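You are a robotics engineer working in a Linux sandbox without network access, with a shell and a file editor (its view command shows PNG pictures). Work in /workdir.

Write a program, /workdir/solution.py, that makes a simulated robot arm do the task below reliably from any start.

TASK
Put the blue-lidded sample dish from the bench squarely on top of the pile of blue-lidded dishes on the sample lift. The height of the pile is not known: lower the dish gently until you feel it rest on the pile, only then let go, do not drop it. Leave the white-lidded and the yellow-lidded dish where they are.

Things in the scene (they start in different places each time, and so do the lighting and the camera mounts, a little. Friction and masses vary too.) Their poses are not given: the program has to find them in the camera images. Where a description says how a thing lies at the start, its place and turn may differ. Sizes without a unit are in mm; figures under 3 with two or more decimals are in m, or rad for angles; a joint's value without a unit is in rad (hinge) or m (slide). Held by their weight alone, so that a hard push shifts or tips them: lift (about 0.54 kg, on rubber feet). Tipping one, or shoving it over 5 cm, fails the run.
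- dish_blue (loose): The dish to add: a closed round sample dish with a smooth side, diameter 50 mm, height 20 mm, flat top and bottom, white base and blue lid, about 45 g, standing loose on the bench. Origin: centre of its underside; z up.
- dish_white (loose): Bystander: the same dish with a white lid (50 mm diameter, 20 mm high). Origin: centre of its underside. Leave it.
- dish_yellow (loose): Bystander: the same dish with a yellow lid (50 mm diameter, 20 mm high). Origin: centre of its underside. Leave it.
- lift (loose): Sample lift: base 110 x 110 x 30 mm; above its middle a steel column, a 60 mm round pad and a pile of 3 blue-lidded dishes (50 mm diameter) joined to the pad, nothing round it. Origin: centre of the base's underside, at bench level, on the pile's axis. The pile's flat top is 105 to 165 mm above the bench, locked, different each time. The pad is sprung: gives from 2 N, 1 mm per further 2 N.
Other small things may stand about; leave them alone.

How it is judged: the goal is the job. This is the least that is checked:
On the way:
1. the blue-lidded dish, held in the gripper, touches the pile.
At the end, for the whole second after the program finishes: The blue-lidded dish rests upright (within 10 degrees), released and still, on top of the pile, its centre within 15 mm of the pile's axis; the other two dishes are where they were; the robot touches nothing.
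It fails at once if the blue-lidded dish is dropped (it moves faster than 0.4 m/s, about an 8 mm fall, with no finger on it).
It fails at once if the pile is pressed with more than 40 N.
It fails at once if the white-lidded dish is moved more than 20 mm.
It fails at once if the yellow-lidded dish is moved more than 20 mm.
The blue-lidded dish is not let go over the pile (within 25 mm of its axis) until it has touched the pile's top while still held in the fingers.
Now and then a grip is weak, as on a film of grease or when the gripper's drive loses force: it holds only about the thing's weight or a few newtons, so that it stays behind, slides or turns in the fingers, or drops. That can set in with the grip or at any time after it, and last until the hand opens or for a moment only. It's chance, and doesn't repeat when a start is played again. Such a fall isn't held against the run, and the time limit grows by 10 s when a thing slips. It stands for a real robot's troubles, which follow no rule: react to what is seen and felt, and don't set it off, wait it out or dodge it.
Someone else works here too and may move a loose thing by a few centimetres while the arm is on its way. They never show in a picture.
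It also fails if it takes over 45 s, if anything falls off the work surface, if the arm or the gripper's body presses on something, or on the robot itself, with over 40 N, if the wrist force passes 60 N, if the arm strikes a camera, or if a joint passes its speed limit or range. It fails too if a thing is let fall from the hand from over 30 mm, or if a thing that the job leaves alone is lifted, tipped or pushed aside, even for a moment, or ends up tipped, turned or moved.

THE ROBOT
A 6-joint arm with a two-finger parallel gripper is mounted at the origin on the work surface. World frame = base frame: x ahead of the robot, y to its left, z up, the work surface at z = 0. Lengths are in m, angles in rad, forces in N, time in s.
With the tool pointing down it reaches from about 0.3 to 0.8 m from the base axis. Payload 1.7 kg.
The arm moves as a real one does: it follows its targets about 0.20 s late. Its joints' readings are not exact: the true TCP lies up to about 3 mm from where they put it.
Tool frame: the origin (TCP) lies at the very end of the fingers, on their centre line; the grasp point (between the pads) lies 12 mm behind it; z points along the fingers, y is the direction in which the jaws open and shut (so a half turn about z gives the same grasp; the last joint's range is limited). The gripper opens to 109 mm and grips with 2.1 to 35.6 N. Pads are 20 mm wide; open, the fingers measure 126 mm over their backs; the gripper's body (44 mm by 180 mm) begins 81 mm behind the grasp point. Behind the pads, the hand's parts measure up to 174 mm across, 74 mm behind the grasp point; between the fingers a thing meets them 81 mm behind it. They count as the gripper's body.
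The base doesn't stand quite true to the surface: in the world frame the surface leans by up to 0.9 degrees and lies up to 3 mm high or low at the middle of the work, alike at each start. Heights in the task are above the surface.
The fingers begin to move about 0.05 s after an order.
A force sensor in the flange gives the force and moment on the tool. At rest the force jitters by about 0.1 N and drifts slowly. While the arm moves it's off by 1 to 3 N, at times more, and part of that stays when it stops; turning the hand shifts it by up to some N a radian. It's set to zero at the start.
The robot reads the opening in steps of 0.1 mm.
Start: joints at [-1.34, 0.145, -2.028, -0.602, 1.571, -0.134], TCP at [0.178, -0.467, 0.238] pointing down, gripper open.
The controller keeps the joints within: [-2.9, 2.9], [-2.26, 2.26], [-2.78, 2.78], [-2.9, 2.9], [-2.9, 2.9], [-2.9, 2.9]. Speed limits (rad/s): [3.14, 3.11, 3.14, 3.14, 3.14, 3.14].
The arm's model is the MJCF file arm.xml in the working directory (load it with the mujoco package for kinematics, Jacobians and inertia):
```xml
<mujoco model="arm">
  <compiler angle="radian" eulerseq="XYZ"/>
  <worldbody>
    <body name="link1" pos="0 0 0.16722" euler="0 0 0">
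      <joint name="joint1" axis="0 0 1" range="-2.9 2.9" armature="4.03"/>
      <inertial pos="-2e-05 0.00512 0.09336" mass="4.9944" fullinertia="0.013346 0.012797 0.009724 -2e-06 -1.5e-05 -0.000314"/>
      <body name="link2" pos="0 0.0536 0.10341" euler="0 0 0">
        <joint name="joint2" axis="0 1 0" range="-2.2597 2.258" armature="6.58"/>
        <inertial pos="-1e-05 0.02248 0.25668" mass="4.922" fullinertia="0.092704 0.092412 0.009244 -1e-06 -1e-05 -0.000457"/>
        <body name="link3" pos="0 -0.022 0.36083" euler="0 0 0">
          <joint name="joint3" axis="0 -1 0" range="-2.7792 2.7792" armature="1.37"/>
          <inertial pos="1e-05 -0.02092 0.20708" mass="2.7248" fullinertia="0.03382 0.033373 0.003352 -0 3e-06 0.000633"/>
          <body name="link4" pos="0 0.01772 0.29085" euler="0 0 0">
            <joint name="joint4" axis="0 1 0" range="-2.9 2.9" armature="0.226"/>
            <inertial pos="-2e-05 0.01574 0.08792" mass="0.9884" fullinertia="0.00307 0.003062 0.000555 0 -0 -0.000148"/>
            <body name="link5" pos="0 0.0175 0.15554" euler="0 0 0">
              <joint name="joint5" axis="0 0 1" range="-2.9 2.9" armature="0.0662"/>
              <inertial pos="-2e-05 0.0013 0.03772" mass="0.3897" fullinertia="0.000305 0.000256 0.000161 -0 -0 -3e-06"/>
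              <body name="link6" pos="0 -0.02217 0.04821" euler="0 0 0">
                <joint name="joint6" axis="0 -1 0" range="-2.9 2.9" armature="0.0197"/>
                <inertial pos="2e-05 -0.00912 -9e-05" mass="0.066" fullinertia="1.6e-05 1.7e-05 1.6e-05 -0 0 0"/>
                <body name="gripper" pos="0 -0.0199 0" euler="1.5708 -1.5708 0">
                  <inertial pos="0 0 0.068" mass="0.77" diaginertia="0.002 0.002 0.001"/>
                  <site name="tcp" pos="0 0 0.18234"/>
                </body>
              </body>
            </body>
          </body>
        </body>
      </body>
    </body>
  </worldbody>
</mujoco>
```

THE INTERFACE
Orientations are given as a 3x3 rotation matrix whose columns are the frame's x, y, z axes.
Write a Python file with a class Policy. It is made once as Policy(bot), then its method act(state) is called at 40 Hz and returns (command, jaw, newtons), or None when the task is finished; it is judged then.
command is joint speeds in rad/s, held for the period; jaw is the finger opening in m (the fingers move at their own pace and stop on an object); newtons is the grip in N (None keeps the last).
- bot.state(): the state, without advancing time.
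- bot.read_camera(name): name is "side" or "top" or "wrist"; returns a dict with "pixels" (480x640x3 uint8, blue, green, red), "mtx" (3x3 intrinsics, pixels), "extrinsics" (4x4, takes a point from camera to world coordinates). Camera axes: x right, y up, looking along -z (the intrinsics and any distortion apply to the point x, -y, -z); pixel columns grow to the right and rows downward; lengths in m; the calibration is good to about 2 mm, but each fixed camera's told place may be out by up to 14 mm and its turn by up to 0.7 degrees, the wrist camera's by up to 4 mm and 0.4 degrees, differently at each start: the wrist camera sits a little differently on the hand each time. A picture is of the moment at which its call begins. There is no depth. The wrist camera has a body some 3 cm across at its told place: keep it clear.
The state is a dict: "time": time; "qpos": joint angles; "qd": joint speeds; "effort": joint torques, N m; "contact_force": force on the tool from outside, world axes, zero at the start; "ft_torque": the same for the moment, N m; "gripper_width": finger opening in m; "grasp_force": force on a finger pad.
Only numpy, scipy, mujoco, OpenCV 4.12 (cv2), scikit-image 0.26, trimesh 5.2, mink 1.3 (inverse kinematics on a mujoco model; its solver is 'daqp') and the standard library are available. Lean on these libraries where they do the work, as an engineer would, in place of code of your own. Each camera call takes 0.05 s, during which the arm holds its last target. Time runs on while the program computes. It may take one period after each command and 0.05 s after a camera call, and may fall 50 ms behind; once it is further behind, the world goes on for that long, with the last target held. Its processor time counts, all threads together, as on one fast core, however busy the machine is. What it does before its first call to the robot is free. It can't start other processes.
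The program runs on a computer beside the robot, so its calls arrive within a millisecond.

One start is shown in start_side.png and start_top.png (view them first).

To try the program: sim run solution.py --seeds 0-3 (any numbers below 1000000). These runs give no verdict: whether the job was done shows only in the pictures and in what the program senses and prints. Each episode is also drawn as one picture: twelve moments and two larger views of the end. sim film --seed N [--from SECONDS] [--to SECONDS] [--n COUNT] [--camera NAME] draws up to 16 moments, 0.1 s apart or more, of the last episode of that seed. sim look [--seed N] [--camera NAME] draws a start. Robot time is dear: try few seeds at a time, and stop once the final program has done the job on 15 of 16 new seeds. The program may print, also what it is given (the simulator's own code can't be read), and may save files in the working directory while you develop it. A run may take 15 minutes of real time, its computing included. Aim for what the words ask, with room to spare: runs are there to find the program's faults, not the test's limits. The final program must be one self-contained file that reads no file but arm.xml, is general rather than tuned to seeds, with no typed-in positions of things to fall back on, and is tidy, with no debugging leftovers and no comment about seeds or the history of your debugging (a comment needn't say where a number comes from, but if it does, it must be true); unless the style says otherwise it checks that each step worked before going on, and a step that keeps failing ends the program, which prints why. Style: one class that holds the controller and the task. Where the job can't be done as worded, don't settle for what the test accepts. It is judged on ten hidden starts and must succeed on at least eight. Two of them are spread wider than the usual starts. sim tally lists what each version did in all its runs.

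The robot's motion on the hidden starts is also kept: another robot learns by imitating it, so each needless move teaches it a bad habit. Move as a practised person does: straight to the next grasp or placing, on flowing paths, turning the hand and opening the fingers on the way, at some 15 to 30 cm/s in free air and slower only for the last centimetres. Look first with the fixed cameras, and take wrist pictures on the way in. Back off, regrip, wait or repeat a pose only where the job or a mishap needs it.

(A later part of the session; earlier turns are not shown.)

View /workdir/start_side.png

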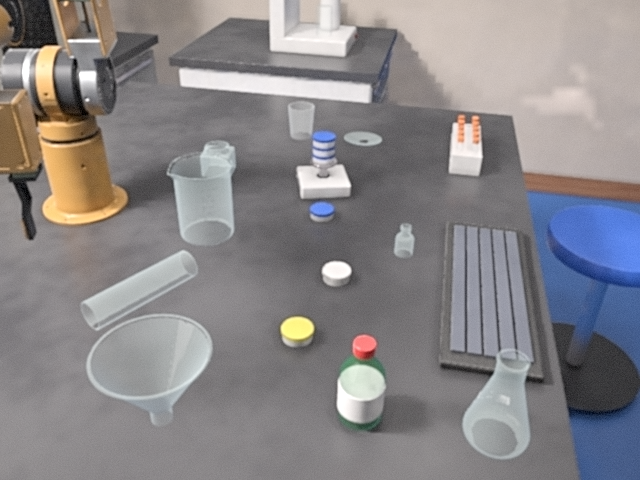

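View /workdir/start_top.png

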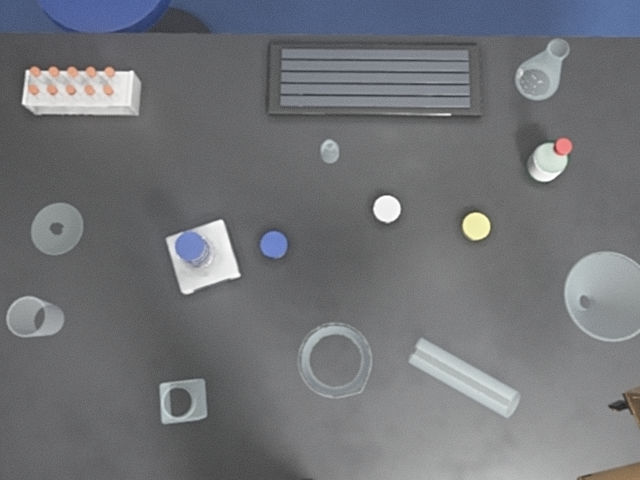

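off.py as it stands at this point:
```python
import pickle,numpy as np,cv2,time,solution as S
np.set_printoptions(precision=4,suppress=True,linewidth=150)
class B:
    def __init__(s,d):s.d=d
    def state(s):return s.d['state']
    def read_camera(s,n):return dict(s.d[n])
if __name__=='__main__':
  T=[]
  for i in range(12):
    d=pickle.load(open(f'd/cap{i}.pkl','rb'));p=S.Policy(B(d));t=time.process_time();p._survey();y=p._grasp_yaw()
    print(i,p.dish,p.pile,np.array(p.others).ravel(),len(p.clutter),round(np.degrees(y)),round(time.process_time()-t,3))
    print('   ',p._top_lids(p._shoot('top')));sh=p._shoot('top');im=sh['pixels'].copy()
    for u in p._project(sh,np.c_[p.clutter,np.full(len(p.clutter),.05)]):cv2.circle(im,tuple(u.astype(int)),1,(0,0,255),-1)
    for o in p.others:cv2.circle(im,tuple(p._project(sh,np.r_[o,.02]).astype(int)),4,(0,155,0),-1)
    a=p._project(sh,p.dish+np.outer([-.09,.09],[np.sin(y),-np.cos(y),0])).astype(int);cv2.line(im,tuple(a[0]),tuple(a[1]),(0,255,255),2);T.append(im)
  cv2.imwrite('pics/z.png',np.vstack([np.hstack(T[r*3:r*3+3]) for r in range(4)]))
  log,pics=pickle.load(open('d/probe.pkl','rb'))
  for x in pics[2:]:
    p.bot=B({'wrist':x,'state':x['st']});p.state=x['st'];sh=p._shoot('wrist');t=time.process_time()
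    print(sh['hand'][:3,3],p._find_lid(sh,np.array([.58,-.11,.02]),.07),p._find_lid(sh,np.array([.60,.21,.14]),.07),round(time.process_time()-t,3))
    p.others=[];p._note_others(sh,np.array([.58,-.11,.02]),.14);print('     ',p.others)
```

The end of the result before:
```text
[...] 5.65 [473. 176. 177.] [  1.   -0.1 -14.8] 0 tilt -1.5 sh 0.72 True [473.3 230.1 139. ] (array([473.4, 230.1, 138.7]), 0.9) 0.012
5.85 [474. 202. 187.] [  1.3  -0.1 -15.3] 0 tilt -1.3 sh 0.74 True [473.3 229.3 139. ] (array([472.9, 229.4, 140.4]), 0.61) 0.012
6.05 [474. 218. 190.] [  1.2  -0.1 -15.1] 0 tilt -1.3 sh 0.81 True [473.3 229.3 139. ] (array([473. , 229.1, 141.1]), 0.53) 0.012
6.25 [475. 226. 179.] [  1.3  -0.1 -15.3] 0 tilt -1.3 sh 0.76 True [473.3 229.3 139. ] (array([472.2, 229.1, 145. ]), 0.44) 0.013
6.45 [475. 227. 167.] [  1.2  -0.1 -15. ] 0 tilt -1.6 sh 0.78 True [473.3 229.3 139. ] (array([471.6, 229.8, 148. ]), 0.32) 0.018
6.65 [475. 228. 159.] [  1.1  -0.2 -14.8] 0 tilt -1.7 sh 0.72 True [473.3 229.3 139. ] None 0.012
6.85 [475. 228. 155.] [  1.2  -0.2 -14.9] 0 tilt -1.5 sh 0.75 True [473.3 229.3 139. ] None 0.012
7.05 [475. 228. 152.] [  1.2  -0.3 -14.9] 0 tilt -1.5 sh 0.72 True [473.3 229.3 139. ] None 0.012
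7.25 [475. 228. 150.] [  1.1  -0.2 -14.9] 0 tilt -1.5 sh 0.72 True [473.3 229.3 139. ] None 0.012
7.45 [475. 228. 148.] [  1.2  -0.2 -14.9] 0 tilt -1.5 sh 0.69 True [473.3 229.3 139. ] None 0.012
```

```bash
cd /workdir; cat > rim.py <<'E'
from off import *
import sys
T=[]
for a in sys.argv[1:]:
    tag,t=a.split(':');L,I=pickle.load(open(f'd/r{tag}.pkl','rb'));p=S.Policy(B({'state':L[0]['st']}))
    n,st,x=min(I,key=lambda i:abs(i[1]['time']-float(t)));x['visible']=np.ones((480,640),np.uint8)
    lid=p._find_lid(x,x['hand'][:3,3]+[0,0,.014],.015);im=cv2.resize(x['pixels'][220:380,290:450],None,fx=4,fy=4,interpolation=cv2.INTER_CUBIC)
    for u in p._project(x,lid['rim']):cv2.circle(im,tuple(((u-[290,220])*4+1.5).astype(int)),2,(0,0,255),-1)
    print(lid['share']);T.append(im)
cv2.imwrite('pics/z.png',np.vstack([np.hstack(T[:3]),np.hstack(T[3:])]))
E
python rim.py 60063:8.38 60063:3.38 60063:6.38 65618:4.65 33912:7.67 44636:5
```

View /workdir/pics/z.png

```text
0.5416666666666666
0.8472222222222222
0.6111111111111112
0.5138888888888888
0.6111111111111112
0.7916666666666666
```

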